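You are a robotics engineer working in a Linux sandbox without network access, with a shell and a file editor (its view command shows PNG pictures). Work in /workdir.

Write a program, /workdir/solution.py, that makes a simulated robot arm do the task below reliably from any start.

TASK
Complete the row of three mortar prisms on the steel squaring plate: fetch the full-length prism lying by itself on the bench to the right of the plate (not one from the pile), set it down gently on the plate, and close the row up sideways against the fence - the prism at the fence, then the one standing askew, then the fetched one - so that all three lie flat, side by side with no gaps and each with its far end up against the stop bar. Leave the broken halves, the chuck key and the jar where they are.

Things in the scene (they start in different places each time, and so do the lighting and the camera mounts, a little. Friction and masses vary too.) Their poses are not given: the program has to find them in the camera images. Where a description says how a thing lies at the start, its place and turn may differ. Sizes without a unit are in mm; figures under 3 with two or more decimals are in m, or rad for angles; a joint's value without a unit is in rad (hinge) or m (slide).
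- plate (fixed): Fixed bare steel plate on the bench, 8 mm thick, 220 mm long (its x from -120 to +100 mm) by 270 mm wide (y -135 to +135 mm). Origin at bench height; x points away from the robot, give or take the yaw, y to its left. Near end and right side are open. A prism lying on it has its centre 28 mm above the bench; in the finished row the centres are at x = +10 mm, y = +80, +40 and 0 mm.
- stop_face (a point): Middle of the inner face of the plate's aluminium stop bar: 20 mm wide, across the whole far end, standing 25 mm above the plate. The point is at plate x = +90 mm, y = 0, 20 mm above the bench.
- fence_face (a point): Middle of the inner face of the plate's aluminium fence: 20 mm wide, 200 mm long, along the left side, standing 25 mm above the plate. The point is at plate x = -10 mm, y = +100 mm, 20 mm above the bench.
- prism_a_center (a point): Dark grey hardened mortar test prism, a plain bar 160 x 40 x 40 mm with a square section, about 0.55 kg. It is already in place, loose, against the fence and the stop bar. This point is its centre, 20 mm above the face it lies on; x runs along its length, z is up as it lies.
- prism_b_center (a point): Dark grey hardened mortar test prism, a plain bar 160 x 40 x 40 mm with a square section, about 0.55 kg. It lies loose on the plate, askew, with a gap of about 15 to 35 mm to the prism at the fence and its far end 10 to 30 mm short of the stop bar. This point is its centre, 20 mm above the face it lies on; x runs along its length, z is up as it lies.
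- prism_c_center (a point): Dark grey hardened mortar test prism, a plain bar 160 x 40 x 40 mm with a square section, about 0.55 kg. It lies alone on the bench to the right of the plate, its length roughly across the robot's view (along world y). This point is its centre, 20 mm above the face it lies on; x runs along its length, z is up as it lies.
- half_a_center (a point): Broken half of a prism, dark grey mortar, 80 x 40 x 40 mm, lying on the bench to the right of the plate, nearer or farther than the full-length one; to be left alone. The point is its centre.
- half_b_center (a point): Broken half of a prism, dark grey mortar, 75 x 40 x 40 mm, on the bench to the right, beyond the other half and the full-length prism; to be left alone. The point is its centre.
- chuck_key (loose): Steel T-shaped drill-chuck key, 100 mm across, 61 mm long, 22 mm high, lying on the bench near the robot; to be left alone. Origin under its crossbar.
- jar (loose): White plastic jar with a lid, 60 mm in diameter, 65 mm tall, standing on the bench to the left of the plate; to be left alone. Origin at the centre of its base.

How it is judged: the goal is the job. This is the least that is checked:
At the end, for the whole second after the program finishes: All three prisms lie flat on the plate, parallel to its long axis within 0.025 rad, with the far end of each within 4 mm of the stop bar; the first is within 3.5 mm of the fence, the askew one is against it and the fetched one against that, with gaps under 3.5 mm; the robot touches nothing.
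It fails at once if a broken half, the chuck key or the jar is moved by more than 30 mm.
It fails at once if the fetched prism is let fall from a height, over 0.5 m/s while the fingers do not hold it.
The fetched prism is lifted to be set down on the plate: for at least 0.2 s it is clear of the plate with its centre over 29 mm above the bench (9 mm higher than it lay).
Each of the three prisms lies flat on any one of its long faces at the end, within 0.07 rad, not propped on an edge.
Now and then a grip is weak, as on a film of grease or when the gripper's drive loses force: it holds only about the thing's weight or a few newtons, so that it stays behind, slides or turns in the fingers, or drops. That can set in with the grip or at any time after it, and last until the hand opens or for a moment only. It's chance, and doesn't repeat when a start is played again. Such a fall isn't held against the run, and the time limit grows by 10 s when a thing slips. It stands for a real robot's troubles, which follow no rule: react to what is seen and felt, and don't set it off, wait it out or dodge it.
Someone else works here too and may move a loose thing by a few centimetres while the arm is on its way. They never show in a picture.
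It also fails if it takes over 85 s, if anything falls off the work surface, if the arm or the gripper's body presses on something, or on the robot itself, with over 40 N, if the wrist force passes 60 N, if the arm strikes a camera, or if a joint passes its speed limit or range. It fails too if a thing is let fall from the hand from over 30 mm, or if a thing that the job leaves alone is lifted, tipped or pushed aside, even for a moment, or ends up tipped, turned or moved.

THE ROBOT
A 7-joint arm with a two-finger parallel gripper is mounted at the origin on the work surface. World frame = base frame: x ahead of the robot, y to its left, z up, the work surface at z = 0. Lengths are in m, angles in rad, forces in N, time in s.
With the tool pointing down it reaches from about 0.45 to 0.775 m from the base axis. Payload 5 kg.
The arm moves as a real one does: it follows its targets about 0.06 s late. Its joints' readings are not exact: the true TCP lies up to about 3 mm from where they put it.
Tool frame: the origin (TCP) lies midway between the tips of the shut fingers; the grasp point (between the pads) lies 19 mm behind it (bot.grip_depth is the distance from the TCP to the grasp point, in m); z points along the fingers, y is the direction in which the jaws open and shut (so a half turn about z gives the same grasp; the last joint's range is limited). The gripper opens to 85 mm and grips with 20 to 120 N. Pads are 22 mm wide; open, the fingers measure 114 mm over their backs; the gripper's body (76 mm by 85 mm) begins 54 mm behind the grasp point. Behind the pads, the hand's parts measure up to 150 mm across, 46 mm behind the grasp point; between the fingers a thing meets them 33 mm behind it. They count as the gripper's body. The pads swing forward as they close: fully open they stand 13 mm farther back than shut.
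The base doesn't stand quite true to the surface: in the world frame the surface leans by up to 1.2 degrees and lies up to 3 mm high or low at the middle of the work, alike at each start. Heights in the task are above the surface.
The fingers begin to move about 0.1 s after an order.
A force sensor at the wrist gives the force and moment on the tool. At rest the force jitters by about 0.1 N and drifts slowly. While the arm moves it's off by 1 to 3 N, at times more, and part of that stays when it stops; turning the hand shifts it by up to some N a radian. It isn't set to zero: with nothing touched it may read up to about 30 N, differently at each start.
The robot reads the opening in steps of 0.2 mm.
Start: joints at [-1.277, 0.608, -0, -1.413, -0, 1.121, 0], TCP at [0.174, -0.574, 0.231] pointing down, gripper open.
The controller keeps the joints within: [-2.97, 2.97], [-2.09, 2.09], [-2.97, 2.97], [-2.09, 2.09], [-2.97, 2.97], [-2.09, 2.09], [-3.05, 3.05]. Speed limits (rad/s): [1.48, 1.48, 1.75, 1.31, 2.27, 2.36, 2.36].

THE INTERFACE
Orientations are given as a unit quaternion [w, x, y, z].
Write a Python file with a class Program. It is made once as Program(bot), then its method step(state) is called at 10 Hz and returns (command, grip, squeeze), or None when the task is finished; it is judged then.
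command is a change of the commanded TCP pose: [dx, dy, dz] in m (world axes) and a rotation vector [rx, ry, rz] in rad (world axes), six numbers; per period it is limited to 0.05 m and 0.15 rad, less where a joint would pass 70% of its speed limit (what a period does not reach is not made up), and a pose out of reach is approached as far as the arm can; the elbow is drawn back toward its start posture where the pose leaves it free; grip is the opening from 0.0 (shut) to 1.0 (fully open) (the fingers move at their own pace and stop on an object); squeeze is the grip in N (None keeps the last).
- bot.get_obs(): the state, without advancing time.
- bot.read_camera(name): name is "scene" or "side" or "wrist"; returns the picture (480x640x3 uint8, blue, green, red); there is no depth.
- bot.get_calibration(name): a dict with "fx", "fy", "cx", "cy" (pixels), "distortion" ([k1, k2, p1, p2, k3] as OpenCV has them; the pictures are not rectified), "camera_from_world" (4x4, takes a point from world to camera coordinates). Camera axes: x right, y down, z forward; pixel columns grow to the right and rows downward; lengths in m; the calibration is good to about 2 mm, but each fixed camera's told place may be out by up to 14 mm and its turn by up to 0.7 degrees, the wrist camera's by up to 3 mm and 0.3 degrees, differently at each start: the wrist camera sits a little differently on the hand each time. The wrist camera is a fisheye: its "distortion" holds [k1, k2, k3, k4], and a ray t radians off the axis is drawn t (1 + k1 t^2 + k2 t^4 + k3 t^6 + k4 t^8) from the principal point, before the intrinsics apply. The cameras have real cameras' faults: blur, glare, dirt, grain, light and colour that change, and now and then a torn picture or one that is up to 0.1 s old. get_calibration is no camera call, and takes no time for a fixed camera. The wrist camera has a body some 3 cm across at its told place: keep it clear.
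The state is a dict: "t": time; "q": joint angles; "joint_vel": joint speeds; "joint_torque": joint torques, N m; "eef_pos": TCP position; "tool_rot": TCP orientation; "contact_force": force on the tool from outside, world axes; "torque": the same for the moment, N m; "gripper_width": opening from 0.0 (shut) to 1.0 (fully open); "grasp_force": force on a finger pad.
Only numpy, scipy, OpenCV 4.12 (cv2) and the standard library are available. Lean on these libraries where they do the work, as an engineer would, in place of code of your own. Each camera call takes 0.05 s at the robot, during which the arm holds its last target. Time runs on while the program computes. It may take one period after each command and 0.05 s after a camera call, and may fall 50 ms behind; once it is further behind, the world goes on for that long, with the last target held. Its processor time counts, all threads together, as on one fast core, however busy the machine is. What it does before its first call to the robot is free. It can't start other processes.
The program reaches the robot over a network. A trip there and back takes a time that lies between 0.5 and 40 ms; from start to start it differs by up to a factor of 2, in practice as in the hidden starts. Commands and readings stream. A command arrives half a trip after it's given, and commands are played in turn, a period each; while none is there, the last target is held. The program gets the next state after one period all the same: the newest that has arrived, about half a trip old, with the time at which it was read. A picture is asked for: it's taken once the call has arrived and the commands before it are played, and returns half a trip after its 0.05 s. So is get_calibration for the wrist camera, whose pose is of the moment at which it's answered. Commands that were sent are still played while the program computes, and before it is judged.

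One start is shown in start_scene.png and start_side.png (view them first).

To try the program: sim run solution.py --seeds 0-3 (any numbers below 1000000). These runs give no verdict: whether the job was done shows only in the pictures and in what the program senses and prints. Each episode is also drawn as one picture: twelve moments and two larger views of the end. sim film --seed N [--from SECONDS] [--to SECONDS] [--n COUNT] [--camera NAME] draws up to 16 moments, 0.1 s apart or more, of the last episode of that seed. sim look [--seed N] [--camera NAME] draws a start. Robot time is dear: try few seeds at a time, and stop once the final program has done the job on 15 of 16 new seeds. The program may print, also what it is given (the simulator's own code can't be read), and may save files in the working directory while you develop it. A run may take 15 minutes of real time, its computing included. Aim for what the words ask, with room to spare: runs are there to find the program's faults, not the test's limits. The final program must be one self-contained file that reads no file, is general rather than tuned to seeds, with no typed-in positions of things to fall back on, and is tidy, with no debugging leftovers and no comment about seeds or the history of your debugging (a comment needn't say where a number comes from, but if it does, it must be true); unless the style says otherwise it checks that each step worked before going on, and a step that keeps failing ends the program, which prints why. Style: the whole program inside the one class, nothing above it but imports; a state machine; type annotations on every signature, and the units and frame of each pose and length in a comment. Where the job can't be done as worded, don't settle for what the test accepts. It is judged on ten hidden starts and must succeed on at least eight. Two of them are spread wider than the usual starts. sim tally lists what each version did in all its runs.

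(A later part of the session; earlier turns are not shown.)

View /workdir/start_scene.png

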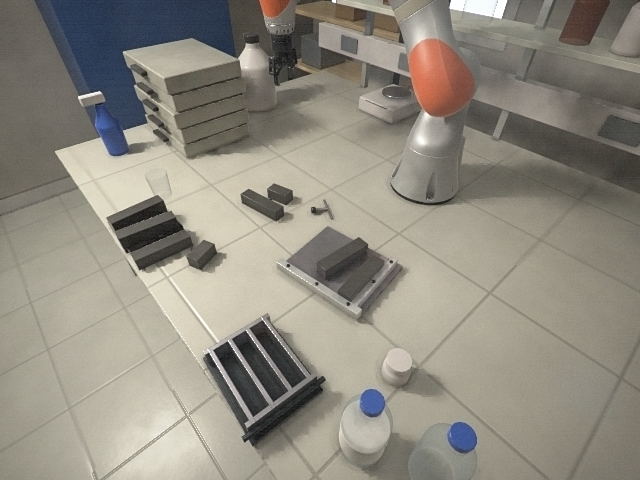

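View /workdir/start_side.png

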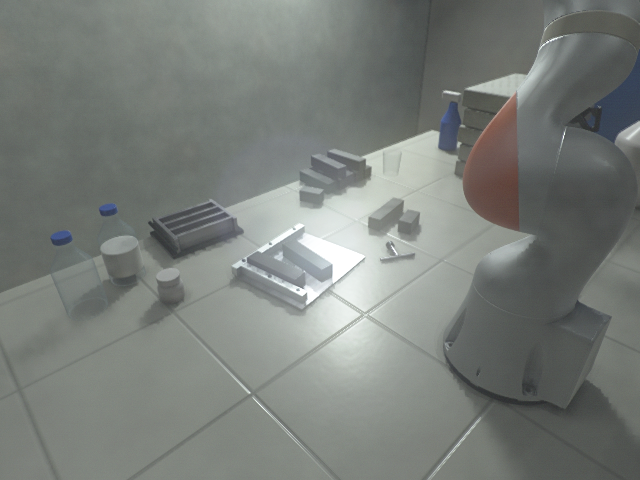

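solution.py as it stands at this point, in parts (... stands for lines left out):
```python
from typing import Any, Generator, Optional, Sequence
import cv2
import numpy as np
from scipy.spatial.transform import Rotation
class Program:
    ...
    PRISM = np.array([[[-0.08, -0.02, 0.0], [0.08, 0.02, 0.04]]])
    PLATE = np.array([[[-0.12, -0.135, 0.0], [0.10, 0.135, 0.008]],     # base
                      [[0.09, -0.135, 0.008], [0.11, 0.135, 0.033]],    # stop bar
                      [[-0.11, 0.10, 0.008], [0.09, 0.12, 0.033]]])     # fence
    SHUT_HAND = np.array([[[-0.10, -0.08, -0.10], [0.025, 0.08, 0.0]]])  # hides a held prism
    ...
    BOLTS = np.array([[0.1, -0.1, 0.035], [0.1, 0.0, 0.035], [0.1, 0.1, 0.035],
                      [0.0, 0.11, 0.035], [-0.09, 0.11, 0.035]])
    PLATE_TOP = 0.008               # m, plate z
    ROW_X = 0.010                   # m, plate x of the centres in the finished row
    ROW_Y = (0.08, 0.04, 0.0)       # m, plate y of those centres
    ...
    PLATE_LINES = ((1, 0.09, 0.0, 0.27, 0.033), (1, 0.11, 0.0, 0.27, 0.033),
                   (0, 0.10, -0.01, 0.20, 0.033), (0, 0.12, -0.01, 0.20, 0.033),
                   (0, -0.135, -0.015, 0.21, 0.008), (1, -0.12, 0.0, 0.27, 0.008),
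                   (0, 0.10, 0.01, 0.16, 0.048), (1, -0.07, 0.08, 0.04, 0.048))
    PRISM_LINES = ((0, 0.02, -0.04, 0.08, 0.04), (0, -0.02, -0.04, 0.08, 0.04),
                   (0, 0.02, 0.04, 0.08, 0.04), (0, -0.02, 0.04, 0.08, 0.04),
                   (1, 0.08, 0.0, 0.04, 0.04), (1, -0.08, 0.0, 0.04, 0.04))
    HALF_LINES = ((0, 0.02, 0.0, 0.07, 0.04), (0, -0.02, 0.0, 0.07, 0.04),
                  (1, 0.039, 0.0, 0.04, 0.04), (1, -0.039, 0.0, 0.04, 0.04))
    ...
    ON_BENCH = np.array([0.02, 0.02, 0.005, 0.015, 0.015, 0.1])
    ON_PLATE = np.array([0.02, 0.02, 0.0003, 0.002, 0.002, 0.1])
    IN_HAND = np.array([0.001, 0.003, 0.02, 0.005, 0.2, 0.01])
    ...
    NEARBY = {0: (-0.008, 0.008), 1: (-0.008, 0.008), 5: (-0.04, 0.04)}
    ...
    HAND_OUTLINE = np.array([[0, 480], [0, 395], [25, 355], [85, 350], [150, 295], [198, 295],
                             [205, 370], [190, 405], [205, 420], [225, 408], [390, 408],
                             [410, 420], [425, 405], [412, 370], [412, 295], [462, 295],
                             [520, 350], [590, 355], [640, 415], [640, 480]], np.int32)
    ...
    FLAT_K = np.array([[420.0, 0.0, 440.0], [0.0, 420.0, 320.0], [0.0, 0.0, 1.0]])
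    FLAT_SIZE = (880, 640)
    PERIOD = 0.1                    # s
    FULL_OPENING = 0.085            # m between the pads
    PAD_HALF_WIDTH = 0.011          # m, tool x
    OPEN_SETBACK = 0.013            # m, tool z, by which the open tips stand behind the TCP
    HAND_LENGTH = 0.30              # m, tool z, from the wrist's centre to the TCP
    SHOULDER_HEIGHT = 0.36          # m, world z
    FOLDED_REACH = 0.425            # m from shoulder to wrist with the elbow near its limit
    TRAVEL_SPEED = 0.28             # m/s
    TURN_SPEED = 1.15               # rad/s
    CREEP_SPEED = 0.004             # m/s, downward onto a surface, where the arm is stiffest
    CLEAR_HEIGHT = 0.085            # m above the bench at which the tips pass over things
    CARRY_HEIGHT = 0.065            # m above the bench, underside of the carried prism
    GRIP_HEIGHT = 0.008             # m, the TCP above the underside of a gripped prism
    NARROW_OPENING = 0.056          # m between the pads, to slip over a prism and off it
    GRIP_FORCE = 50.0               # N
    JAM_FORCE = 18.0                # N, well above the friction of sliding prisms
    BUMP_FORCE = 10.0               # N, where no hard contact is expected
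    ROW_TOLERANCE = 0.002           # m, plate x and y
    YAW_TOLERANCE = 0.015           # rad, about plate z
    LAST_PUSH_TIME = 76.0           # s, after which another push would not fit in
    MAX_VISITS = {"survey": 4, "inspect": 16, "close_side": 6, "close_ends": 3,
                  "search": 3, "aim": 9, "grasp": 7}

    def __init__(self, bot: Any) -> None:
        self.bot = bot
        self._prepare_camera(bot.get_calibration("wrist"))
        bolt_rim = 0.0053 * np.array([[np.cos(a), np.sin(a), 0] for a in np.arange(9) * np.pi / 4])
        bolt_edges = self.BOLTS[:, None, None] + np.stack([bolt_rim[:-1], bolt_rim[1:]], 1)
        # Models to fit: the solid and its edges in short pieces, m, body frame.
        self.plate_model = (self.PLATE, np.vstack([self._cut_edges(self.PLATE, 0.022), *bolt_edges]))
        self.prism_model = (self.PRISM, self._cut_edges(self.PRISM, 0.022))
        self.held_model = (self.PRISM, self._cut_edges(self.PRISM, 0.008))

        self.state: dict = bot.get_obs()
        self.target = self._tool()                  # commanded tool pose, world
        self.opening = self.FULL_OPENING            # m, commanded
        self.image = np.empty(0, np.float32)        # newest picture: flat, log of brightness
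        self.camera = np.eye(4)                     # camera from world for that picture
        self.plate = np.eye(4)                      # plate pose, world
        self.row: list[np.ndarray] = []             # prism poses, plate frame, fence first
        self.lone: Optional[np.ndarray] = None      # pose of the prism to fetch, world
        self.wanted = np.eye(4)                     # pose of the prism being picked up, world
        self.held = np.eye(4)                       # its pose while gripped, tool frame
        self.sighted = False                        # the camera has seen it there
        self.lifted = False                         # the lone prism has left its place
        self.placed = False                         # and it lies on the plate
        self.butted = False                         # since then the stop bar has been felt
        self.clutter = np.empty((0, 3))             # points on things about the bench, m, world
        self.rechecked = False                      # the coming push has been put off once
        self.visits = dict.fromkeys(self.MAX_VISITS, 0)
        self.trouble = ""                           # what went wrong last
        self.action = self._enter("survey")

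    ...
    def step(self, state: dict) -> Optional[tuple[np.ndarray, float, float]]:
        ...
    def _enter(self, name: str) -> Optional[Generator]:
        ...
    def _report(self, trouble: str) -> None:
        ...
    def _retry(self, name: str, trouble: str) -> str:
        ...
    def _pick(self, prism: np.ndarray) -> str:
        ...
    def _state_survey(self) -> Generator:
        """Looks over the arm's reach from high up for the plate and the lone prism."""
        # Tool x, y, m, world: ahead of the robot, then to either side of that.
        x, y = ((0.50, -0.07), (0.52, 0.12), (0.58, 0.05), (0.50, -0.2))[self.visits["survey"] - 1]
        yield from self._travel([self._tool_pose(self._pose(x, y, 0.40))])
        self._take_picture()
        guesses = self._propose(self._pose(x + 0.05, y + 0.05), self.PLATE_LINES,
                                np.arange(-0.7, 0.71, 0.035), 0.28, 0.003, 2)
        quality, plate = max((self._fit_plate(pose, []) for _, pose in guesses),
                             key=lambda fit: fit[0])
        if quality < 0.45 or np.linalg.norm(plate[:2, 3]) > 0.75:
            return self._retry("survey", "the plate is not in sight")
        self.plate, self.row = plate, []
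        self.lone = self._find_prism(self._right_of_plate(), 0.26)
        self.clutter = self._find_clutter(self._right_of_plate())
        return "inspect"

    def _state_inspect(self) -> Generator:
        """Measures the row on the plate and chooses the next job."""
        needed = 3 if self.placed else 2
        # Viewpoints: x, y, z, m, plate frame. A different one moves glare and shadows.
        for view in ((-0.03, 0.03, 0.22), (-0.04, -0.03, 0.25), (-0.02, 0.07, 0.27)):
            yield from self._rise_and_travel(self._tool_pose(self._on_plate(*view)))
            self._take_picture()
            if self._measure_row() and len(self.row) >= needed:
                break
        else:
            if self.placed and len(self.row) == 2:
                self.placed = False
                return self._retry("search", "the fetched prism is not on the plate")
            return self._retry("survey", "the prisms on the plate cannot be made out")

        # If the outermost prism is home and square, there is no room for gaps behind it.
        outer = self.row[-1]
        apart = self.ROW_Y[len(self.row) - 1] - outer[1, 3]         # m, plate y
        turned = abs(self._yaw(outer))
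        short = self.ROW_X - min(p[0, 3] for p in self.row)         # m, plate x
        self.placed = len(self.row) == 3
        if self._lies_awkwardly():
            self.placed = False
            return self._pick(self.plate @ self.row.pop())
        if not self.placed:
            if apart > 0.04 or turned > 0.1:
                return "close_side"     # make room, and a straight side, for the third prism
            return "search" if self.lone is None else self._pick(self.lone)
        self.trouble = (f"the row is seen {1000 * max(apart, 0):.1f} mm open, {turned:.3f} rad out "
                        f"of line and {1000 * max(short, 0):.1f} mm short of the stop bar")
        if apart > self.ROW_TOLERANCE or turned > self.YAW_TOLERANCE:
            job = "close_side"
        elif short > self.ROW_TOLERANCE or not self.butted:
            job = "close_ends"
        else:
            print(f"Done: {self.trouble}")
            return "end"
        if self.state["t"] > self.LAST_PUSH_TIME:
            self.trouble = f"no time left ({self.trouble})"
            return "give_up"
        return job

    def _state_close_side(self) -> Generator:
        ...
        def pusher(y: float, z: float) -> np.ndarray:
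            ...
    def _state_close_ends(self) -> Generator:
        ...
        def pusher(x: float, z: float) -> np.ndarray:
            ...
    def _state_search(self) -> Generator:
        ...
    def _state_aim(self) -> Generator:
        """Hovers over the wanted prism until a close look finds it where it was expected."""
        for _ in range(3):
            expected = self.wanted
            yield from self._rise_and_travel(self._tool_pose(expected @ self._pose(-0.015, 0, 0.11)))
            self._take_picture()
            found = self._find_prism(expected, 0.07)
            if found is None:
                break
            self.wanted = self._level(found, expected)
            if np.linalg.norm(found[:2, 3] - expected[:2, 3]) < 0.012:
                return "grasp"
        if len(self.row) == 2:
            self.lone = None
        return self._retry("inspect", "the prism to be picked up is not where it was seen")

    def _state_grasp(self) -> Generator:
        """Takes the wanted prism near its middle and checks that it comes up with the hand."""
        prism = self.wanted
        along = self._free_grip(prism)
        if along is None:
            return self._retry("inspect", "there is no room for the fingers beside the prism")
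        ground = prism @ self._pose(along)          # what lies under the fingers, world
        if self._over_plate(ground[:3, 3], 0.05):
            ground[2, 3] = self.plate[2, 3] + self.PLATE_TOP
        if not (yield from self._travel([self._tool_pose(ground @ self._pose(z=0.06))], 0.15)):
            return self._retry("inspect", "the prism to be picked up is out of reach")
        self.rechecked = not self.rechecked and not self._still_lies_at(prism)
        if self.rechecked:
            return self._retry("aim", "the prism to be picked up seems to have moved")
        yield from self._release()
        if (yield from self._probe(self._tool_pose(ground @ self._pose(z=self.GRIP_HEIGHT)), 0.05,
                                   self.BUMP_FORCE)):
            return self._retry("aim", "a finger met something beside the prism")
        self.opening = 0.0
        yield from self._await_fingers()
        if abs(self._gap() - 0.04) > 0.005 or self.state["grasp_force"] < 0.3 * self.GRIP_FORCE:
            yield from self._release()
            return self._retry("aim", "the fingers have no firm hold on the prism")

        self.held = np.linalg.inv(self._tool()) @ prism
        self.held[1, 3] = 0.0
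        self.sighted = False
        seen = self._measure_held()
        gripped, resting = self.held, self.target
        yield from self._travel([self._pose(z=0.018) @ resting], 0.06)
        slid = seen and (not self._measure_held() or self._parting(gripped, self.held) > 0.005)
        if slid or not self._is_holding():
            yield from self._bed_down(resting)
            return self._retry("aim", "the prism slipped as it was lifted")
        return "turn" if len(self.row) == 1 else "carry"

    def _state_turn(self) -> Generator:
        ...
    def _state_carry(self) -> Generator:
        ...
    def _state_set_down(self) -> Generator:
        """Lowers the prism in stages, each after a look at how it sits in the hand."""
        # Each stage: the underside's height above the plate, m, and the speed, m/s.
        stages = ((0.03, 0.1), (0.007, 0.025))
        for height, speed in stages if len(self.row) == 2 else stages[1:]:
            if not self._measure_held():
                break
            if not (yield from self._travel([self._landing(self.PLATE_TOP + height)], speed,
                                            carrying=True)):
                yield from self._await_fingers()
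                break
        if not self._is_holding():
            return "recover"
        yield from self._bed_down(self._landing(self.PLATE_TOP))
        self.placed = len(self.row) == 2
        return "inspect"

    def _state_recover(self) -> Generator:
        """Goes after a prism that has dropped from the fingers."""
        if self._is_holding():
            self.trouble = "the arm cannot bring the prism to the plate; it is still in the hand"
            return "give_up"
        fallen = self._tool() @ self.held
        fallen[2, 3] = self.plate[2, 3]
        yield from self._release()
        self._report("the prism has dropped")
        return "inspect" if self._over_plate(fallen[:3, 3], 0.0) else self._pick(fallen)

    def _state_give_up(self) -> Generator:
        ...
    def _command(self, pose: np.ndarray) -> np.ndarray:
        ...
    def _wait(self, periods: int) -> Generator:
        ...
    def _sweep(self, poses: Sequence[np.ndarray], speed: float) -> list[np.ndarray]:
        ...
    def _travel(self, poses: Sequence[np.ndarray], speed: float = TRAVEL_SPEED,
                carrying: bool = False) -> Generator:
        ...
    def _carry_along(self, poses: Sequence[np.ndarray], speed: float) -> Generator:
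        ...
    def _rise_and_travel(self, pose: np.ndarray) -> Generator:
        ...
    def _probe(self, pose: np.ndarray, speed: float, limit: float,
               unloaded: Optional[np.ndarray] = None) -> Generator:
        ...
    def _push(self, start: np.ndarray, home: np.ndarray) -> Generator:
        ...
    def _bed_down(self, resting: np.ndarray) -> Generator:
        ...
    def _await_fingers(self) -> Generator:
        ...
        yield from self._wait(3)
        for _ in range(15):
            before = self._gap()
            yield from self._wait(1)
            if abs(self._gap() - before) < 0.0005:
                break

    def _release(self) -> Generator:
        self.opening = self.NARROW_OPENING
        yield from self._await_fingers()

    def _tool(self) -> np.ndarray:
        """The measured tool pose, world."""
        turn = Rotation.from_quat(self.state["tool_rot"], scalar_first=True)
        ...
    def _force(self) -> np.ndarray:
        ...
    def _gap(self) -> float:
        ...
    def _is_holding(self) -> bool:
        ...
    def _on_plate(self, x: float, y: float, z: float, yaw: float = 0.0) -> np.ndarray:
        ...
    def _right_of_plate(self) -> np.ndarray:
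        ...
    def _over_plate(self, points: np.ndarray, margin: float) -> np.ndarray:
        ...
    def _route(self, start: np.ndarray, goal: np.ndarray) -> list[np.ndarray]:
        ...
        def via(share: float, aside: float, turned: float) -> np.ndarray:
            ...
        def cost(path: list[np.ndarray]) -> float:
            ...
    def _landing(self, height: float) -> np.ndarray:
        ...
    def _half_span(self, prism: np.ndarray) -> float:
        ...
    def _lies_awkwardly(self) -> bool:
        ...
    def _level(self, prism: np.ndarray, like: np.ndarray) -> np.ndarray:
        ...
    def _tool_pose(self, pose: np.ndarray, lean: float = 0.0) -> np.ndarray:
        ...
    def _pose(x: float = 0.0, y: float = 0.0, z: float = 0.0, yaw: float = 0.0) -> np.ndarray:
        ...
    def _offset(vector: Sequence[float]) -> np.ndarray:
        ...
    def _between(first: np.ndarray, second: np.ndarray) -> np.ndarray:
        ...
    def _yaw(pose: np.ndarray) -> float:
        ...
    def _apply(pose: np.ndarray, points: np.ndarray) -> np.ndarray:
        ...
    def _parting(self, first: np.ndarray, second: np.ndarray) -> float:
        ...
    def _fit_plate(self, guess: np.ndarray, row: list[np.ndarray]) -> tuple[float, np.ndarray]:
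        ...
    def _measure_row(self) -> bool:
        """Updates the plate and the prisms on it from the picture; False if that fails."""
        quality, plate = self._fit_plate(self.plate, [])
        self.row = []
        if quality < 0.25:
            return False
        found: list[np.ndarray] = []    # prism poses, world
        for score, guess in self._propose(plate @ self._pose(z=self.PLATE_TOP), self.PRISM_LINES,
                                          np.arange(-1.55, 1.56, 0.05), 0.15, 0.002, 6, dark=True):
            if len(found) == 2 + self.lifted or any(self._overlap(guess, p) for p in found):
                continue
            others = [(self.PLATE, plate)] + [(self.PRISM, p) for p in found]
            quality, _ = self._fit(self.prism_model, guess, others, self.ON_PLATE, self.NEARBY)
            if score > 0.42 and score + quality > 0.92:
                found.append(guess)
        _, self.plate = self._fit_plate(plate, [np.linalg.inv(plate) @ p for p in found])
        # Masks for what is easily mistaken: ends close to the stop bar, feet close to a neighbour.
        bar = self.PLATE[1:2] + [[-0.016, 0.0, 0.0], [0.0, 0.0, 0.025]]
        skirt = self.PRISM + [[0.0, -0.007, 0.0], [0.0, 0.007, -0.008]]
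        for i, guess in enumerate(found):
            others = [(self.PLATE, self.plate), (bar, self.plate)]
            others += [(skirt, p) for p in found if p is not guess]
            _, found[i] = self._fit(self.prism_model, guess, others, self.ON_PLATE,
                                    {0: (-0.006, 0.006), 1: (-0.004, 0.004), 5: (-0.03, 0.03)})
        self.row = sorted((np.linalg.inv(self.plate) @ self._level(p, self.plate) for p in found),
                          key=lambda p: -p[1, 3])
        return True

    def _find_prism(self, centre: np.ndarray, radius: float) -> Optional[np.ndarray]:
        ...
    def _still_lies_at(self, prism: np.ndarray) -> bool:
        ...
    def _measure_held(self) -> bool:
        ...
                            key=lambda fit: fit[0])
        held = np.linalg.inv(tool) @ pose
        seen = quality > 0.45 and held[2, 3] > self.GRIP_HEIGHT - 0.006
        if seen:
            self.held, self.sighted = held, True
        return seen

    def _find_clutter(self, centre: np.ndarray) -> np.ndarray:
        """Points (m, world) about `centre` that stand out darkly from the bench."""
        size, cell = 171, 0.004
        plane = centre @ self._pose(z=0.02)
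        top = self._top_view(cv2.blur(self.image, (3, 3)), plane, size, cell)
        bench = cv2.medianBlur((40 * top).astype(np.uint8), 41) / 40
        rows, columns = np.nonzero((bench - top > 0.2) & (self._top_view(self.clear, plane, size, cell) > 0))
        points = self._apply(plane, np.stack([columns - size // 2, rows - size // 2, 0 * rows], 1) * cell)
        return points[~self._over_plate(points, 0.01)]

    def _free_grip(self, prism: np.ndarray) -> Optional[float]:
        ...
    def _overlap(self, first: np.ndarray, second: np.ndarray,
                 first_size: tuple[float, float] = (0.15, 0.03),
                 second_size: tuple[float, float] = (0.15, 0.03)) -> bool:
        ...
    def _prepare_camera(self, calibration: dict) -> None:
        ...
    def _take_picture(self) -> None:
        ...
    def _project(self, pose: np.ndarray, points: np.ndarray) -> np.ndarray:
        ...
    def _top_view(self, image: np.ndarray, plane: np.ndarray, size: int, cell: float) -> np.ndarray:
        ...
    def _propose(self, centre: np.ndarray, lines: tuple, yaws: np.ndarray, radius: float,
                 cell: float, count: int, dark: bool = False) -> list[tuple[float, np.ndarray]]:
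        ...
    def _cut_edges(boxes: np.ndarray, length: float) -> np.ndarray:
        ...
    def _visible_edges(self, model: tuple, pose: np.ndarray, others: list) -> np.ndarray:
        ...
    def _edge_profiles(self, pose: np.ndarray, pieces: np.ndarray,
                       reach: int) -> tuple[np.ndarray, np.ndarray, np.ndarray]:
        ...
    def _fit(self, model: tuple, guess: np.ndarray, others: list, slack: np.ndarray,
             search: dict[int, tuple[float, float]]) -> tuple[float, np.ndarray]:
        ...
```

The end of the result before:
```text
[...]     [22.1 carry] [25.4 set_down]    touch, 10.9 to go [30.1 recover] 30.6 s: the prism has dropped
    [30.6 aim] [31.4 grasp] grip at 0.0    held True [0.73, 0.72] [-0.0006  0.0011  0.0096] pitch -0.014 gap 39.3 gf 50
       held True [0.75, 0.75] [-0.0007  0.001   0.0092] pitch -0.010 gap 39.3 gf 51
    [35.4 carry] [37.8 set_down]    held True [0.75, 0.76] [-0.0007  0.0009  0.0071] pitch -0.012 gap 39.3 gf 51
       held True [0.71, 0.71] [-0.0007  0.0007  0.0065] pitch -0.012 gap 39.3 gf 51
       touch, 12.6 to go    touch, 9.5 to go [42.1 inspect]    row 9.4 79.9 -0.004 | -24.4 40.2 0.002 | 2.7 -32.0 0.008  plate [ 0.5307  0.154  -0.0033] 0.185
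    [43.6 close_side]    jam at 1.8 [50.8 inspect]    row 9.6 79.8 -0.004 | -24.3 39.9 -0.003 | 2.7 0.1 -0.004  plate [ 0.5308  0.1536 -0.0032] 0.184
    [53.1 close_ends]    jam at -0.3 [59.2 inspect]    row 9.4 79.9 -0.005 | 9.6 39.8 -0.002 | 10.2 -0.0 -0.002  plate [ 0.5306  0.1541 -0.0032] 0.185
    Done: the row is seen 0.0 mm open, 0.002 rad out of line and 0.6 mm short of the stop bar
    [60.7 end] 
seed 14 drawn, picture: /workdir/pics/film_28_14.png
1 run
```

```bash
cd /workdir; python3 - <<'E'
exec(open('ed.py').read())
rep("(0.007, 0.025))","(0.01, 0.025))")
rep("""                          key=lambda p: -p[1, 3])
        return True""","""                          key=lambda p: -p[1, 3])
        for prism in self.row:          # a shadow on the fence can pass for a prism's edge
            prism[1, 3] = min(prism[1, 3], self.ROW_Y[0])
        return True""")
rep("    LAST_PUSH_TIME = 76.0           # s, after which another push would not fit in\n","    LAST_PUSH_TIME = 74.5           # s, after which another push would not fit in\n    SLIP_ALLOWANCE = 10.0           # s more when a prism has slipped\n")
rep("        self.clutter = np.empty","        self.slipped = False                        # a grip has given way\n        self.clutter = np.empty")
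rep("> self.LAST_PUSH_TIME:","> self.LAST_PUSH_TIME + self.slipped * self.SLIP_ALLOWANCE:")
rep("            yield from self._bed_down(resting)\n","            self.slipped = True\n            yield from self._bed_down(resting)\n")
rep("        fallen = self._tool() @ self.held\n","        self.slipped = True\n        fallen = self._tool() @ self.held\n")
rep("            if found is None:\n                break\n","            if found is None:\n                continue\n")
block("        self._take_picture()\n        tool = self._tool()","    def _find_clutter",'''        around = {0: (-0.005, 0.005), 1: (-0.005, 0.005), 2: (-0.004, 0.004)}
        sunk = {2: (-0.025, 0.0), 4: (-0.2, 0.2)}
        tool = self._tool()
        for _ in range(2):              # the first picture may be a bad one
            self._take_picture()
            fits = [self._fit(self.held_model, tool @ self.held, [(self.SHUT_HAND, tool)],
                              self.IN_HAND, search)
                    for search in ({} if self.sighted else around, sunk)]
            quality, pose = max(fits, key=lambda fit: fit[0])
            held = np.linalg.inv(tool) @ pose
            if quality > 0.45 and held[2, 3] > self.GRIP_HEIGHT - 0.006:
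                self.held, self.sighted = held, True
                return True
        return False

''')
s=s.replace("self._release()","self._part_fingers()")
rep("    def _release(self) -> Generator:\n",'    def _part_fingers(self) -> Generator:\n        """Sets the fingers a little wider than a prism."""\n')
save()
E
cat solution.py; awk 'length>100{print FILENAME": "FNR": "length}' solution.py
```

```text
from typing import Any, Generator, Optional, Sequence

import cv2
import numpy as np
from scipy.spatial.transform import Rotation


class Program:
    """Completes the row of three mortar prisms on the squaring plate.

    A state machine: each state is a generator that yields one command per period and returns
    the name of the next state. Every push and set-down is checked with the wrist camera in
    "inspect", which also decides what is still to be done.

    Lengths are in m, angles in rad, forces in N, times in s. A pose is a 4x4 matrix that takes
    a body's points to the world frame unless said otherwise. Body frames:
      plate: origin at bench height, x toward the stop bar, y toward the fence, z up;
      prism: origin in the middle of the face it lies on, x along its length, z up;
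      tool:  origin at the TCP, z along the fingers, y along the jaws, x toward the camera.
    """

    # Solids as boxes [low corner, high corner], m, each in its own body frame.
    PRISM = np.array([[[-0.08, -0.02, 0.0], [0.08, 0.02, 0.04]]])
    PLATE = np.array([[[-0.12, -0.135, 0.0], [0.10, 0.135, 0.008]],     # base
                      [[0.09, -0.135, 0.008], [0.11, 0.135, 0.033]],    # stop bar
                      [[-0.11, 0.10, 0.008], [0.09, 0.12, 0.033]]])     # fence
    SHUT_HAND = np.array([[[-0.10, -0.08, -0.10], [0.025, 0.08, 0.0]]])  # hides a held prism
    # Centres of the 10 mm bolt heads on the bars, m, plate frame.
    BOLTS = np.array([[0.1, -0.1, 0.035], [0.1, 0.0, 0.035], [0.1, 0.1, 0.035],
                      [0.0, 0.11, 0.035], [-0.09, 0.11, 0.035]])
    PLATE_TOP = 0.008               # m, plate z
    ROW_X = 0.010                   # m, plate x of the centres in the finished row
    ROW_Y = (0.08, 0.04, 0.0)       # m, plate y of those centres

    # Outlines for the coarse search: (axis it runs along, offset across, middle, length, z),
    # m, body frame. The plate's includes the prism at the fence, which shows even in glare.
    PLATE_LINES = ((1, 0.09, 0.0, 0.27, 0.033), (1, 0.11, 0.0, 0.27, 0.033),
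                   (0, 0.10, -0.01, 0.20, 0.033), (0, 0.12, -0.01, 0.20, 0.033),
                   (0, -0.135, -0.015, 0.21, 0.008), (1, -0.12, 0.0, 0.27, 0.008),
                   (0, 0.10, 0.01, 0.16, 0.048), (1, -0.07, 0.08, 0.04, 0.048))
    PRISM_LINES = ((0, 0.02, -0.04, 0.08, 0.04), (0, -0.02, -0.04, 0.08, 0.04),
                   (0, 0.02, 0.04, 0.08, 0.04), (0, -0.02, 0.04, 0.08, 0.04),
                   (1, 0.08, 0.0, 0.04, 0.04), (1, -0.08, 0.0, 0.04, 0.04))
    HALF_LINES = ((0, 0.02, 0.0, 0.07, 0.04), (0, -0.02, 0.0, 0.07, 0.04),
                  (1, 0.039, 0.0, 0.04, 0.04), (1, -0.039, 0.0, 0.04, 0.04))

    # How freely a fit may change a pose: x, y, z in m, then turns about them in rad, body frame.
    ON_BENCH = np.array([0.02, 0.02, 0.005, 0.015, 0.015, 0.1])
    ON_PLATE = np.array([0.02, 0.02, 0.0003, 0.002, 0.002, 0.1])
    IN_HAND = np.array([0.001, 0.003, 0.02, 0.005, 0.2, 0.01])

    # Ranges tried around a coarse pose: x and y in m and the turn about z in rad, body frame.
    NEARBY = {0: (-0.008, 0.008), 1: (-0.008, 0.008), 5: (-0.04, 0.04)}

    # The open hand as the wrist camera sees it, pixels of the raw picture.
    HAND_OUTLINE = np.array([[0, 480], [0, 395], [25, 355], [85, 350], [150, 295], [198, 295],
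                             [205, 370], [190, 405], [205, 420], [225, 408], [390, 408],
                             [410, 420], [425, 405], [412, 370], [412, 295], [462, 295],
                             [520, 350], [590, 355], [640, 415], [640, 480]], np.int32)
    # The pinhole camera into which the fisheye pictures are redrawn, pixels.
    FLAT_K = np.array([[420.0, 0.0, 440.0], [0.0, 420.0, 320.0], [0.0, 0.0, 1.0]])
    FLAT_SIZE = (880, 640)

    PERIOD = 0.1                    # s
    FULL_OPENING = 0.085            # m between the pads
    PAD_HALF_WIDTH = 0.011          # m, tool x
    OPEN_SETBACK = 0.013            # m, tool z, by which the open tips stand behind the TCP
    HAND_LENGTH = 0.30              # m, tool z, from the wrist's centre to the TCP
    SHOULDER_HEIGHT = 0.36          # m, world z
    FOLDED_REACH = 0.425            # m from shoulder to wrist with the elbow near its limit
    TRAVEL_SPEED = 0.28             # m/s
    TURN_SPEED = 1.15               # rad/s
    CREEP_SPEED = 0.004             # m/s, downward onto a surface, where the arm is stiffest
    CLEAR_HEIGHT = 0.085            # m above the bench at which the tips pass over things
    CARRY_HEIGHT = 0.065            # m above the bench, underside of the carried prism
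    GRIP_HEIGHT = 0.008             # m, the TCP above the underside of a gripped prism
    NARROW_OPENING = 0.056          # m between the pads, to slip over a prism and off it
    GRIP_FORCE = 50.0               # N
    JAM_FORCE = 18.0                # N, well above the friction of sliding prisms
    BUMP_FORCE = 10.0               # N, where no hard contact is expected
    ROW_TOLERANCE = 0.002           # m, plate x and y
    YAW_TOLERANCE = 0.015           # rad, about plate z
    LAST_PUSH_TIME = 74.5           # s, after which another push would not fit in
    SLIP_ALLOWANCE = 10.0           # s more when a prism has slipped
    MAX_VISITS = {"survey": 4, "inspect": 16, "close_side": 6, "close_ends": 3,
                  "search": 3, "aim": 9, "grasp": 7}

    def __init__(self, bot: Any) -> None:
        self.bot = bot
        self._prepare_camera(bot.get_calibration("wrist"))
        bolt_rim = 0.0053 * np.array([[np.cos(a), np.sin(a), 0] for a in np.arange(9) * np.pi / 4])
        bolt_edges = self.BOLTS[:, None, None] + np.stack([bolt_rim[:-1], bolt_rim[1:]], 1)
        # Models to fit: the solid and its edges in short pieces, m, body frame.
        self.plate_model = (self.PLATE, np.vstack([self._cut_edges(self.PLATE, 0.022), *bolt_edges]))
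        self.prism_model = (self.PRISM, self._cut_edges(self.PRISM, 0.022))
        self.held_model = (self.PRISM, self._cut_edges(self.PRISM, 0.008))

        self.state: dict = bot.get_obs()
        self.target = self._tool()                  # commanded tool pose, world
        self.opening = self.FULL_OPENING            # m, commanded
        self.image = np.empty(0, np.float32)        # newest picture: flat, log of brightness
        self.camera = np.eye(4)                     # camera from world for that picture
        self.plate = np.eye(4)                      # plate pose, world
        self.row: list[np.ndarray] = []             # prism poses, plate frame, fence first
        self.lone: Optional[np.ndarray] = None      # pose of the prism to fetch, world
        self.wanted = np.eye(4)                     # pose of the prism being picked up, world
        self.held = np.eye(4)                       # its pose while gripped, tool frame
        self.sighted = False                        # the camera has seen it there
        self.lifted = False                         # the lone prism has left its place
        self.placed = False                         # and it lies on the plate
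        self.butted = False                         # since then the stop bar has been felt
        self.slipped = False                        # a grip has given way
        self.clutter = np.empty((0, 3))             # points on things about the bench, m, world
        self.rechecked = False                      # the coming push has been put off once
        self.visits = dict.fromkeys(self.MAX_VISITS, 0)
        self.trouble = ""                           # what went wrong last
        self.action = self._enter("survey")

    # ------------------------------------------------------------------ state machine

    def step(self, state: dict) -> Optional[tuple[np.ndarray, float, float]]:
        self.state = state
        while self.action is not None:
            try:
                return next(self.action), self.opening / self.FULL_OPENING, self.GRIP_FORCE
            except StopIteration as finished:
                self.action = self._enter(finished.value)
        return None

    def _enter(self, name: str) -> Optional[Generator]:
        """Starts the named state, or gives up if that one has been tried too often."""
        if name == "end":
            return None
        if name in self.visits:
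            self.visits[name] += 1
            if self.visits[name] > self.MAX_VISITS[name]:
                self.trouble = f"'{name}' keeps failing ({self.trouble})"
                name = "give_up"
        return getattr(self, "_state_" + name)()

    def _report(self, trouble: str) -> None:
        self.trouble = trouble
        print(f"{self.state['t']:.1f} s: {trouble}")

    def _retry(self, name: str, trouble: str) -> str:
        """Reports a step that did not work and passes on the state that deals with it."""
        self._report(trouble)
        return name

    def _pick(self, prism: np.ndarray) -> str:
        """Chooses the prism (pose, world) to be picked up next and passes on the state for it."""
        self.wanted = self._level(prism, self.plate)
        return "aim"

    def _state_survey(self) -> Generator:
        """Looks over the arm's reach from high up for the plate and the lone prism."""
        # Tool x, y, m, world: ahead of the robot, then to either side of that.
        x, y = ((0.50, -0.07), (0.52, 0.12), (0.58, 0.05), (0.50, -0.2))[self.visits["survey"] - 1]
        yield from self._travel([self._tool_pose(self._pose(x, y, 0.40))])
        self._take_picture()
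        guesses = self._propose(self._pose(x + 0.05, y + 0.05), self.PLATE_LINES,
                                np.arange(-0.7, 0.71, 0.035), 0.28, 0.003, 2)
        quality, plate = max((self._fit_plate(pose, []) for _, pose in guesses),
                             key=lambda fit: fit[0])
        if quality < 0.45 or np.linalg.norm(plate[:2, 3]) > 0.75:
            return self._retry("survey", "the plate is not in sight")
        self.plate, self.row = plate, []
        self.lone = self._find_prism(self._right_of_plate(), 0.26)
        self.clutter = self._find_clutter(self._right_of_plate())
        return "inspect"

    def _state_inspect(self) -> Generator:
        """Measures the row on the plate and chooses the next job."""
        needed = 3 if self.placed else 2
        # Viewpoints: x, y, z, m, plate frame. A different one moves glare and shadows.
        for view in ((-0.03, 0.03, 0.22), (-0.04, -0.03, 0.25), (-0.02, 0.07, 0.27)):
            yield from self._rise_and_travel(self._tool_pose(self._on_plate(*view)))
            self._take_picture()
            if self._measure_row() and len(self.row) >= needed:
                break
        else:
            if self.placed and len(self.row) == 2:
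                self.placed = False
                return self._retry("search", "the fetched prism is not on the plate")
            return self._retry("survey", "the prisms on the plate cannot be made out")

        # If the outermost prism is home and square, there is no room for gaps behind it.
        outer = self.row[-1]
        apart = self.ROW_Y[len(self.row) - 1] - outer[1, 3]         # m, plate y
        turned = abs(self._yaw(outer))
        short = self.ROW_X - min(p[0, 3] for p in self.row)         # m, plate x
        self.placed = len(self.row) == 3
        if self._lies_awkwardly():
            self.placed = False
            return self._pick(self.plate @ self.row.pop())
        if not self.placed:
            if apart > 0.04 or turned > 0.1:
                return "close_side"     # make room, and a straight side, for the third prism
            return "search" if self.lone is None else self._pick(self.lone)
        self.trouble = (f"the row is seen {1000 * max(apart, 0):.1f} mm open, {turned:.3f} rad out "
                        f"of line and {1000 * max(short, 0):.1f} mm short of the stop bar")
        if apart > self.ROW_TOLERANCE or turned > self.YAW_TOLERANCE:
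            job = "close_side"
        elif short > self.ROW_TOLERANCE or not self.butted:
            job = "close_ends"
        else:
            print(f"Done: {self.trouble}")
            return "end"
        if self.state["t"] > self.LAST_PUSH_TIME + self.slipped * self.SLIP_ALLOWANCE:
            self.trouble = f"no time left ({self.trouble})"
            return "give_up"
        return job

    def _state_close_side(self) -> Generator:
        """Pushes the outermost prism toward the fence with both open fingers, which squares it."""
        lean = 0.12                     # rad; the tips lead, so the push is low and tips nothing
        prism = self.row[-1]
        x = min(prism[0, 3], self.ROW_X)            # m, plate frame, as are the y below
        closed = self.ROW_Y[len(self.row) - 1] - 0.02

        def pusher(y: float, z: float) -> np.ndarray:
            """Tool pose with the tips' leading edges at y, z (m, plate frame)."""
            return (self._tool_pose(self._on_plate(x, y, z, np.pi / 2), -lean)
                    @ self._pose(-self.PAD_HALF_WIDTH, 0.0, self.OPEN_SETBACK))

        start, height = prism[1, 3] - self._half_span(prism) - 0.01, self.PLATE_TOP + 0.013
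        if not (yield from self._travel([pusher(start, self.CLEAR_HEIGHT)])):
            return self._retry("inspect", "the side of the row is out of reach")
        self.rechecked = not self.rechecked and not self._still_lies_at(self.plate @ prism)
        if self.rechecked:
            return self._retry("inspect", "the prism to be pushed is not where it was seen")
        yield from self._push(pusher(start, height), pusher(closed, height))
        return "inspect"

    def _state_close_ends(self) -> Generator:
        """Pushes two neighbouring prisms up to the stop bar, one finger on each."""
        lean = 0.35                     # rad; the wrist stays out where the arm can reach
        pair = self.row[:2] if self.row[0][0, 3] < self.ROW_X - self.ROW_TOLERANCE else self.row[1:]
        y = (pair[0][1, 3] + pair[1][1, 3]) / 2     # m, plate frame, as are the x below

        def pusher(x: float, z: float) -> np.ndarray:
            """Tool pose with the middle of the pads' leading edges at x, z (m, plate frame)."""
            return (self._tool_pose(self._on_plate(x, y, z), lean)
                    @ self._pose(-self.PAD_HALF_WIDTH, 0.0, 0.022))

        start, height = min(p[0, 3] for p in pair) - 0.08 - 0.012, self.PLATE_TOP + 0.04
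        self.opening = 0.028
        if not (yield from self._travel([pusher(start, self.CLEAR_HEIGHT + 0.02)])):
            return self._retry("inspect", "the near end of the row is out of reach")
        jammed = yield from self._push(pusher(start, height), pusher(self.ROW_X - 0.08, height))
        self.butted |= jammed and pair[1] is self.row[2]
        return "inspect"

    def _state_search(self) -> Generator:
        """Looks for the lone prism on the bench to the right of the plate."""
        # Offsets of the viewpoint, m, world x and y.
        for dx, dy in ((-0.04, 0.05), (0.04, -0.08), (-0.09, -0.04)):
< truncated lines 258-686 >
        if best_pose is None:
            return None
        return self._fit(self.prism_model, best_pose, [], self.ON_BENCH,
                         {0: (-0.004, 0.004), 1: (-0.002, 0.002), 2: (-0.005, 0.005)})[1]

    def _still_lies_at(self, prism: np.ndarray) -> bool:
        """Takes a picture to check that a prism has not been moved from its pose (world)."""
        self._take_picture()
        others = [(self.PLATE, self.plate)] + [(self.PRISM, self.plate @ p) for p in self.row
                                               if not self._overlap(self.plate @ p, prism)]
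        _, pose = self._fit(self.prism_model, prism, others, self.ON_BENCH,
                            {0: (-0.005, 0.005), 1: (-0.005, 0.005)})
        pieces = self._visible_edges(self.prism_model, pose, others)
        pieces = pieces[pieces[:, :, 2].min(1) > 0.039]
        ends = pieces[:, 0, 0] == pieces[:, 1, 0]
        if ends.all() or not ends.any() or self._parting(prism, pose) > 0.008:
            return False
        contrast = self._edge_profiles(pose, pieces, 2)[1].max(1)
        return min(np.median(contrast[ends]), np.median(contrast[~ends])) > 0.06

    def _measure_held(self) -> bool:
        """Takes a picture and updates the prism's pose in the hand; False if it is not seen.

        At first it is sought all round its expected seat; once seen it can only sink or swing.
        """
        around = {0: (-0.005, 0.005), 1: (-0.005, 0.005), 2: (-0.004, 0.004)}
        sunk = {2: (-0.025, 0.0), 4: (-0.2, 0.2)}
        tool = self._tool()
        for _ in range(2):              # the first picture may be a bad one
            self._take_picture()
            fits = [self._fit(self.held_model, tool @ self.held, [(self.SHUT_HAND, tool)],
                              self.IN_HAND, search)
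                    for search in ({} if self.sighted else around, sunk)]
            quality, pose = max(fits, key=lambda fit: fit[0])
            held = np.linalg.inv(tool) @ pose
            if quality > 0.45 and held[2, 3] > self.GRIP_HEIGHT - 0.006:
                self.held, self.sighted = held, True
                return True
        return False

    def _find_clutter(self, centre: np.ndarray) -> np.ndarray:
        """Points (m, world) about `centre` that stand out darkly from the bench."""
        size, cell = 171, 0.004
        plane = centre @ self._pose(z=0.02)
        top = self._top_view(cv2.blur(self.image, (3, 3)), plane, size, cell)
        bench = cv2.medianBlur((40 * top).astype(np.uint8), 41) / 40
        rows, columns = np.nonzero((bench - top > 0.2) & (self._top_view(self.clear, plane, size, cell) > 0))
        points = self._apply(plane, np.stack([columns - size // 2, rows - size // 2, 0 * rows], 1) * cell)
        return points[~self._over_plate(points, 0.01)]

    def _free_grip(self, prism: np.ndarray) -> Optional[float]:
        """Where along a prism (pose, world) both fingers have room: m, prism x."""
        halves = self._propose(prism, self.HALF_LINES, np.arange(0, np.pi, 0.1), 0.13, 0.002, 6,
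                               dark=True)
        things = [(self.plate @ p, (0.16, 0.04)) for p in self.row]
        things += [(self.plate @ self._pose(0.1), (0.02, 0.27))]    # the stop bar
        things += [(pose, (0.08, 0.04)) for score, pose in halves
                   if score > 0.55 and not self._overlap(prism, pose, second_size=(0.07, 0.03))]
        fingers = (0.028, self.NARROW_OPENING + 0.032)
        for along in (0.0, 0.015, -0.015, 0.03, -0.03, 0.045, -0.045):
            if not any(self._overlap(prism @ self._pose(along), pose, fingers, size)
                       for pose, size in things):
                return along
        return None

    def _overlap(self, first: np.ndarray, second: np.ndarray,
                 first_size: tuple[float, float] = (0.15, 0.03),
                 second_size: tuple[float, float] = (0.15, 0.03)) -> bool:
        """Whether rectangles (m; by default just inside a prism) at two poses (world) meet."""
        boxes = [(1000 * pose[:2, 3], 1000 * np.array(size), np.degrees(self._yaw(pose)))
                 for pose, size in ((first, first_size), (second, second_size))]
        return cv2.rotatedRectangleIntersection(*boxes)[0] != cv2.INTERSECT_NONE

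    # ------------------------------------------------------------------ pictures

    def _prepare_camera(self, calibration: dict) -> None:
        """Sets up the fisheye correction and the mask of pixels that show the scene."""
        k = np.array([[calibration["fx"], 0, calibration["cx"]],
                      [0, calibration["fy"], calibration["cy"]], [0, 0, 1]])
        self.maps = cv2.fisheye.initUndistortRectifyMap(
            k, np.array(calibration["distortion"], float), np.eye(3), self.FLAT_K, self.FLAT_SIZE,
            cv2.CV_32FC1)
        mask = cv2.fillPoly(np.ones((480, 640), np.uint8), [self.HAND_OUTLINE], 0)
        self.clear = cv2.erode(cv2.remap(mask, *self.maps, cv2.INTER_NEAREST), np.ones((7, 7)))

    def _take_picture(self) -> None:
        grey = cv2.cvtColor(self.bot.read_camera("wrist"), cv2.COLOR_BGR2GRAY)
        self.camera = np.array(self.bot.get_calibration("wrist")["camera_from_world"])
        self.image = cv2.remap(np.log(grey.astype(np.float32) + 15), *self.maps, cv2.INTER_LINEAR,
                               borderMode=cv2.BORDER_REPLICATE)

    def _project(self, pose: np.ndarray, points: np.ndarray) -> np.ndarray:
        """Pixels in the flat picture of points (m, body frame) of a body at a pose (world)."""
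        rays = self._apply(self.camera @ pose, points) @ self.FLAT_K.T
        return rays[..., :2] / rays[..., 2:]

    def _top_view(self, image: np.ndarray, plane: np.ndarray, size: int, cell: float) -> np.ndarray:
        """Redraws a flat picture on the xy plane of a pose (world), `cell` m to a pixel."""
        corner = -cell * (size // 2)
        homography = ((self.FLAT_K @ (self.camera @ plane)[:3])[:, [0, 1, 3]]
                      @ np.array([[cell, 0, corner], [0, cell, corner], [0, 0, 1]]))
        return cv2.warpPerspective(image, homography, (size, size),
                                   flags=cv2.INTER_LINEAR | cv2.WARP_INVERSE_MAP)

    def _propose(self, centre: np.ndarray, lines: tuple, yaws: np.ndarray, radius: float,
                 cell: float, count: int, dark: bool = False) -> list[tuple[float, np.ndarray]]:
        """Scores and poses (world), best first, at which an outline lies on edges in the picture.

        It tries `yaws` (rad) within `radius` m of `centre` (world), in steps of `cell` m.
        With `dark`, the inside is to be plain and darker than its surroundings, as a prism's is.
        """
        extent = max(abs(line[1]) for line in lines)
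        size = 2 * int((radius + extent) / cell) + 1
        metres = (np.arange(size) - size // 2) * cell
        outside = np.hypot(*np.meshgrid(metres, metres)) > radius
        soft = cv2.GaussianBlur(self.image, (0, 0), 1.2)
        peaks = []
        for yaw in yaws:
            score = np.zeros((size, size), np.float32)
            for height in {line[4] for line in lines}:
                plane = centre @ self._pose(z=height, yaw=yaw)
                top = self._top_view(soft, plane, size, cell)
                valid = self._top_view(self.clear, plane, size, cell).astype(np.float32)
                edges = []
                for axis, window in enumerate(((9, 1), (1, 9))):
                    slope = cv2.Sobel(top, cv2.CV_32F, axis, 1 - axis, scale=0.25) * valid
                    slope = np.abs(cv2.blur(slope.clip(-0.15, 0.15), window))
                    edges.append(slope / (slope + 0.05))
                for axis, offset, middle, length, z in lines:
                    if z == height:
                        span = round(length / cell) | 1
                        support = cv2.blur(edges[axis], (1, span) if axis else (span, 1))
                        shift = (-round(offset / cell), -round(middle / cell))
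                        score += np.roll(support, shift, (axis, 1 - axis)) / len(lines)
            if dark:
                inside = (round((2 * extent - 0.01) / cell) | 1, round(0.03 / cell) | 1)
                around = cv2.blur(top * valid, (101, 101)) / (cv2.blur(valid, (101, 101)) + 1e-3)
                darker = cv2.blur((around - top) * valid, inside).clip(-0.4, 0.3)
                score += 0.5 * (darker - cv2.blur(edges[0] + edges[1], inside))
            score[outside] = -1
            for _ in range(count):
                _, best, _, (i, j) = cv2.minMaxLoc(score)
                peaks.append((best, centre @ self._pose(yaw=yaw) @ self._pose(metres[i], metres[j])))
                cv2.ellipse(score, (i, j), (int(0.06 / cell), int(0.025 / cell)), 0, 0, 360, -1, -1)
        kept: list[tuple[float, np.ndarray]] = []
        for best, pose in sorted(peaks, key=lambda peak: -peak[0]):
            if len(kept) < count and all(np.linalg.norm(pose[:3, 3] - p[:3, 3]) > 0.025
                                         for _, p in kept):
                kept.append((best, pose))
        return kept

    @staticmethod
    def _cut_edges(boxes: np.ndarray, length: float) -> np.ndarray:
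        """A solid's edges in pieces of about `length` m: n x 2 end points, m, body frame."""
        pieces = []
        for box in boxes:
            for axis in np.flatnonzero(box[1] - box[0] > 0.01):
                low, high = box[:, axis]
                cuts = np.linspace(low + 0.002, high - 0.002, max(3, round((high - low) / length)) + 1)
                for a in box[:, (axis + 1) % 3]:
                    for b in box[:, (axis + 2) % 3]:
                        points = np.roll([(cut, a, b) for cut in cuts], axis, 1)
                        pieces.append(np.stack([points[:-1], points[1:]], 1))
        return np.concatenate(pieces)

    def _visible_edges(self, model: tuple, pose: np.ndarray, others: list) -> np.ndarray:
        """The edge pieces (m, body frame) of a model at a pose (world) that the camera can see.

        `others` holds the solids and poses (world) of bodies that may hide it.
        """
        boxes, pieces = model
        pixels = self._project(pose, pieces).astype(np.float32)
        seen = cv2.remap(self.clear, pixels, None, cv2.INTER_NEAREST) > 0
        eye = np.linalg.inv(self.camera)[:3, 3]
        for body, body_pose in [(boxes, pose), *others]:
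            inverse = np.linalg.inv(body_pose)
            points = self._apply(inverse @ pose, pieces)
            rays = self._apply(inverse, eye) - points + 1e-9
            skin = 1e-5 if body_pose is pose else 0.001     # m; mere touching hides nothing
            for low, high in body:
                hits = np.array([(low + skin - points) / rays, (high - skin - points) / rays])
                seen &= hits.min(0).max(-1).clip(0) > hits.max(0).min(-1)
        return pieces[seen.all(1) & (np.linalg.norm(pixels[:, 1] - pixels[:, 0], axis=1) > 3)]

    def _edge_profiles(self, pose: np.ndarray, pieces: np.ndarray,
                       reach: int) -> tuple[np.ndarray, np.ndarray, np.ndarray]:
        """Offsets (pixels) across each edge piece, the contrast at each, and how the piece moves
        across itself with the six parts of the pose (pixels per m or rad, body frame)."""
        pixels = self._project(pose, pieces)
        along = pixels[:, 1] - pixels[:, 0]
        across = along[:, ::-1] * [1, -1] / np.linalg.norm(along, axis=1, keepdims=True)
        offsets = np.arange(-reach - 7, reach + 7.1, 0.5)
        points = pixels[:, :1] + np.linspace(0, 1, 12)[:, None] * along[:, None]
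        grid = points[:, :, None] + offsets[:, None] * across[:, None, None]
        values = cv2.remap(self.image, grid.reshape(-1, len(offsets), 2).astype(np.float32), None,
                           cv2.INTER_LINEAR, borderMode=cv2.BORDER_REPLICATE)
        values = values.reshape(len(pieces), 12, -1).mean(1)
        moves = [self._project(pose @ self._offset(nudge), pieces) - pixels
                 for nudge in 1e-4 * np.eye(6)]
        jacobian = (np.mean(moves, axis=2) * across).sum(-1).T / 1e-4
        slope = values[:, 4:] - values[:, :-4]
        sharp = np.abs(slope - cv2.blur(slope, (25, 1)))    # a shadow's soft edge cancels out
        return offsets[14:-14], sharp[:, 12:-12], jacobian

    def _fit(self, model: tuple, guess: np.ndarray, others: list, slack: np.ndarray,
             search: dict[int, tuple[float, float]]) -> tuple[float, np.ndarray]:
        """Fits a body's edges to the picture; returns a quality (0 to 1) and its pose (world).

        `search` maps parts of the pose (0 to 5) to the range (m or rad) first tried on a grid.
        """
        pose = guess
        pieces = self._visible_edges(model, pose, others)
        if search and len(pieces) >= 2:
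            offsets, contrast, jacobian = self._edge_profiles(pose, pieces, 30)
            merit = contrast / (contrast + 0.1)
            merit -= 0.5 * cv2.blur(merit, (21, 1))
            axes = [np.arange(low, high + 1e-9, 0.001 if part < 3 else 0.01)
                    for part, (low, high) in search.items()]
            grid = np.stack(np.meshgrid(*axes), -1).reshape(-1, len(axes))
            bins = np.rint(2 * (grid @ jacobian[:, list(search)].T - offsets[0])).astype(int)
            totals = merit[np.arange(len(pieces)), bins.clip(0, len(offsets) - 1)].sum(1)
            totals -= 0.2 * ((grid / np.abs(grid).max(0)) ** 2).sum(1)      # in doubt, stay near
            change = np.zeros(6)
            change[list(search)] = grid[totals.argmax()]
            pose = pose @ self._offset(change)
            pieces = self._visible_edges(model, pose, others)
        if len(pieces) < 2:
            return 0.0, guess
        for reach in (3, 3, 2):
            offsets, contrast, jacobian = self._edge_profiles(pose, pieces, reach)
            # The profile's centre of mass finds an edge, and the middle of a seam as well.
            mass = contrast ** 2 + 1e-12
            shifts = mass @ offsets / mass.sum(1)
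            strength = contrast.max(1)
            strength = strength / (strength + 0.1)
            so_far = self._between(guess, pose)
            change = np.zeros(6)
            for _ in range(5):          # reweighted so that stray edges count for little
                weights = strength / np.hypot(0.7, jacobian @ change - shifts)
                change = np.linalg.lstsq(np.vstack([jacobian * weights[:, None], np.diag(1 / slack)]),
                                         np.concatenate([shifts * weights, -so_far / slack]))[0]
            pose = pose @ self._offset(change)
        return float(np.mean(strength * (np.abs(jacobian @ change - shifts) < 1.2))), pose
solution.py: 94: 101
solution.py: 271: 101
solution.py: 475: 102
solution.py: 598: 105
solution.py: 617: 101
solution.py: 642: 101
solution.py: 733: 109
solution.py: 734: 106
solution.py: 829: 101
solution.py: 845: 103
solution.py: 926: 102
```

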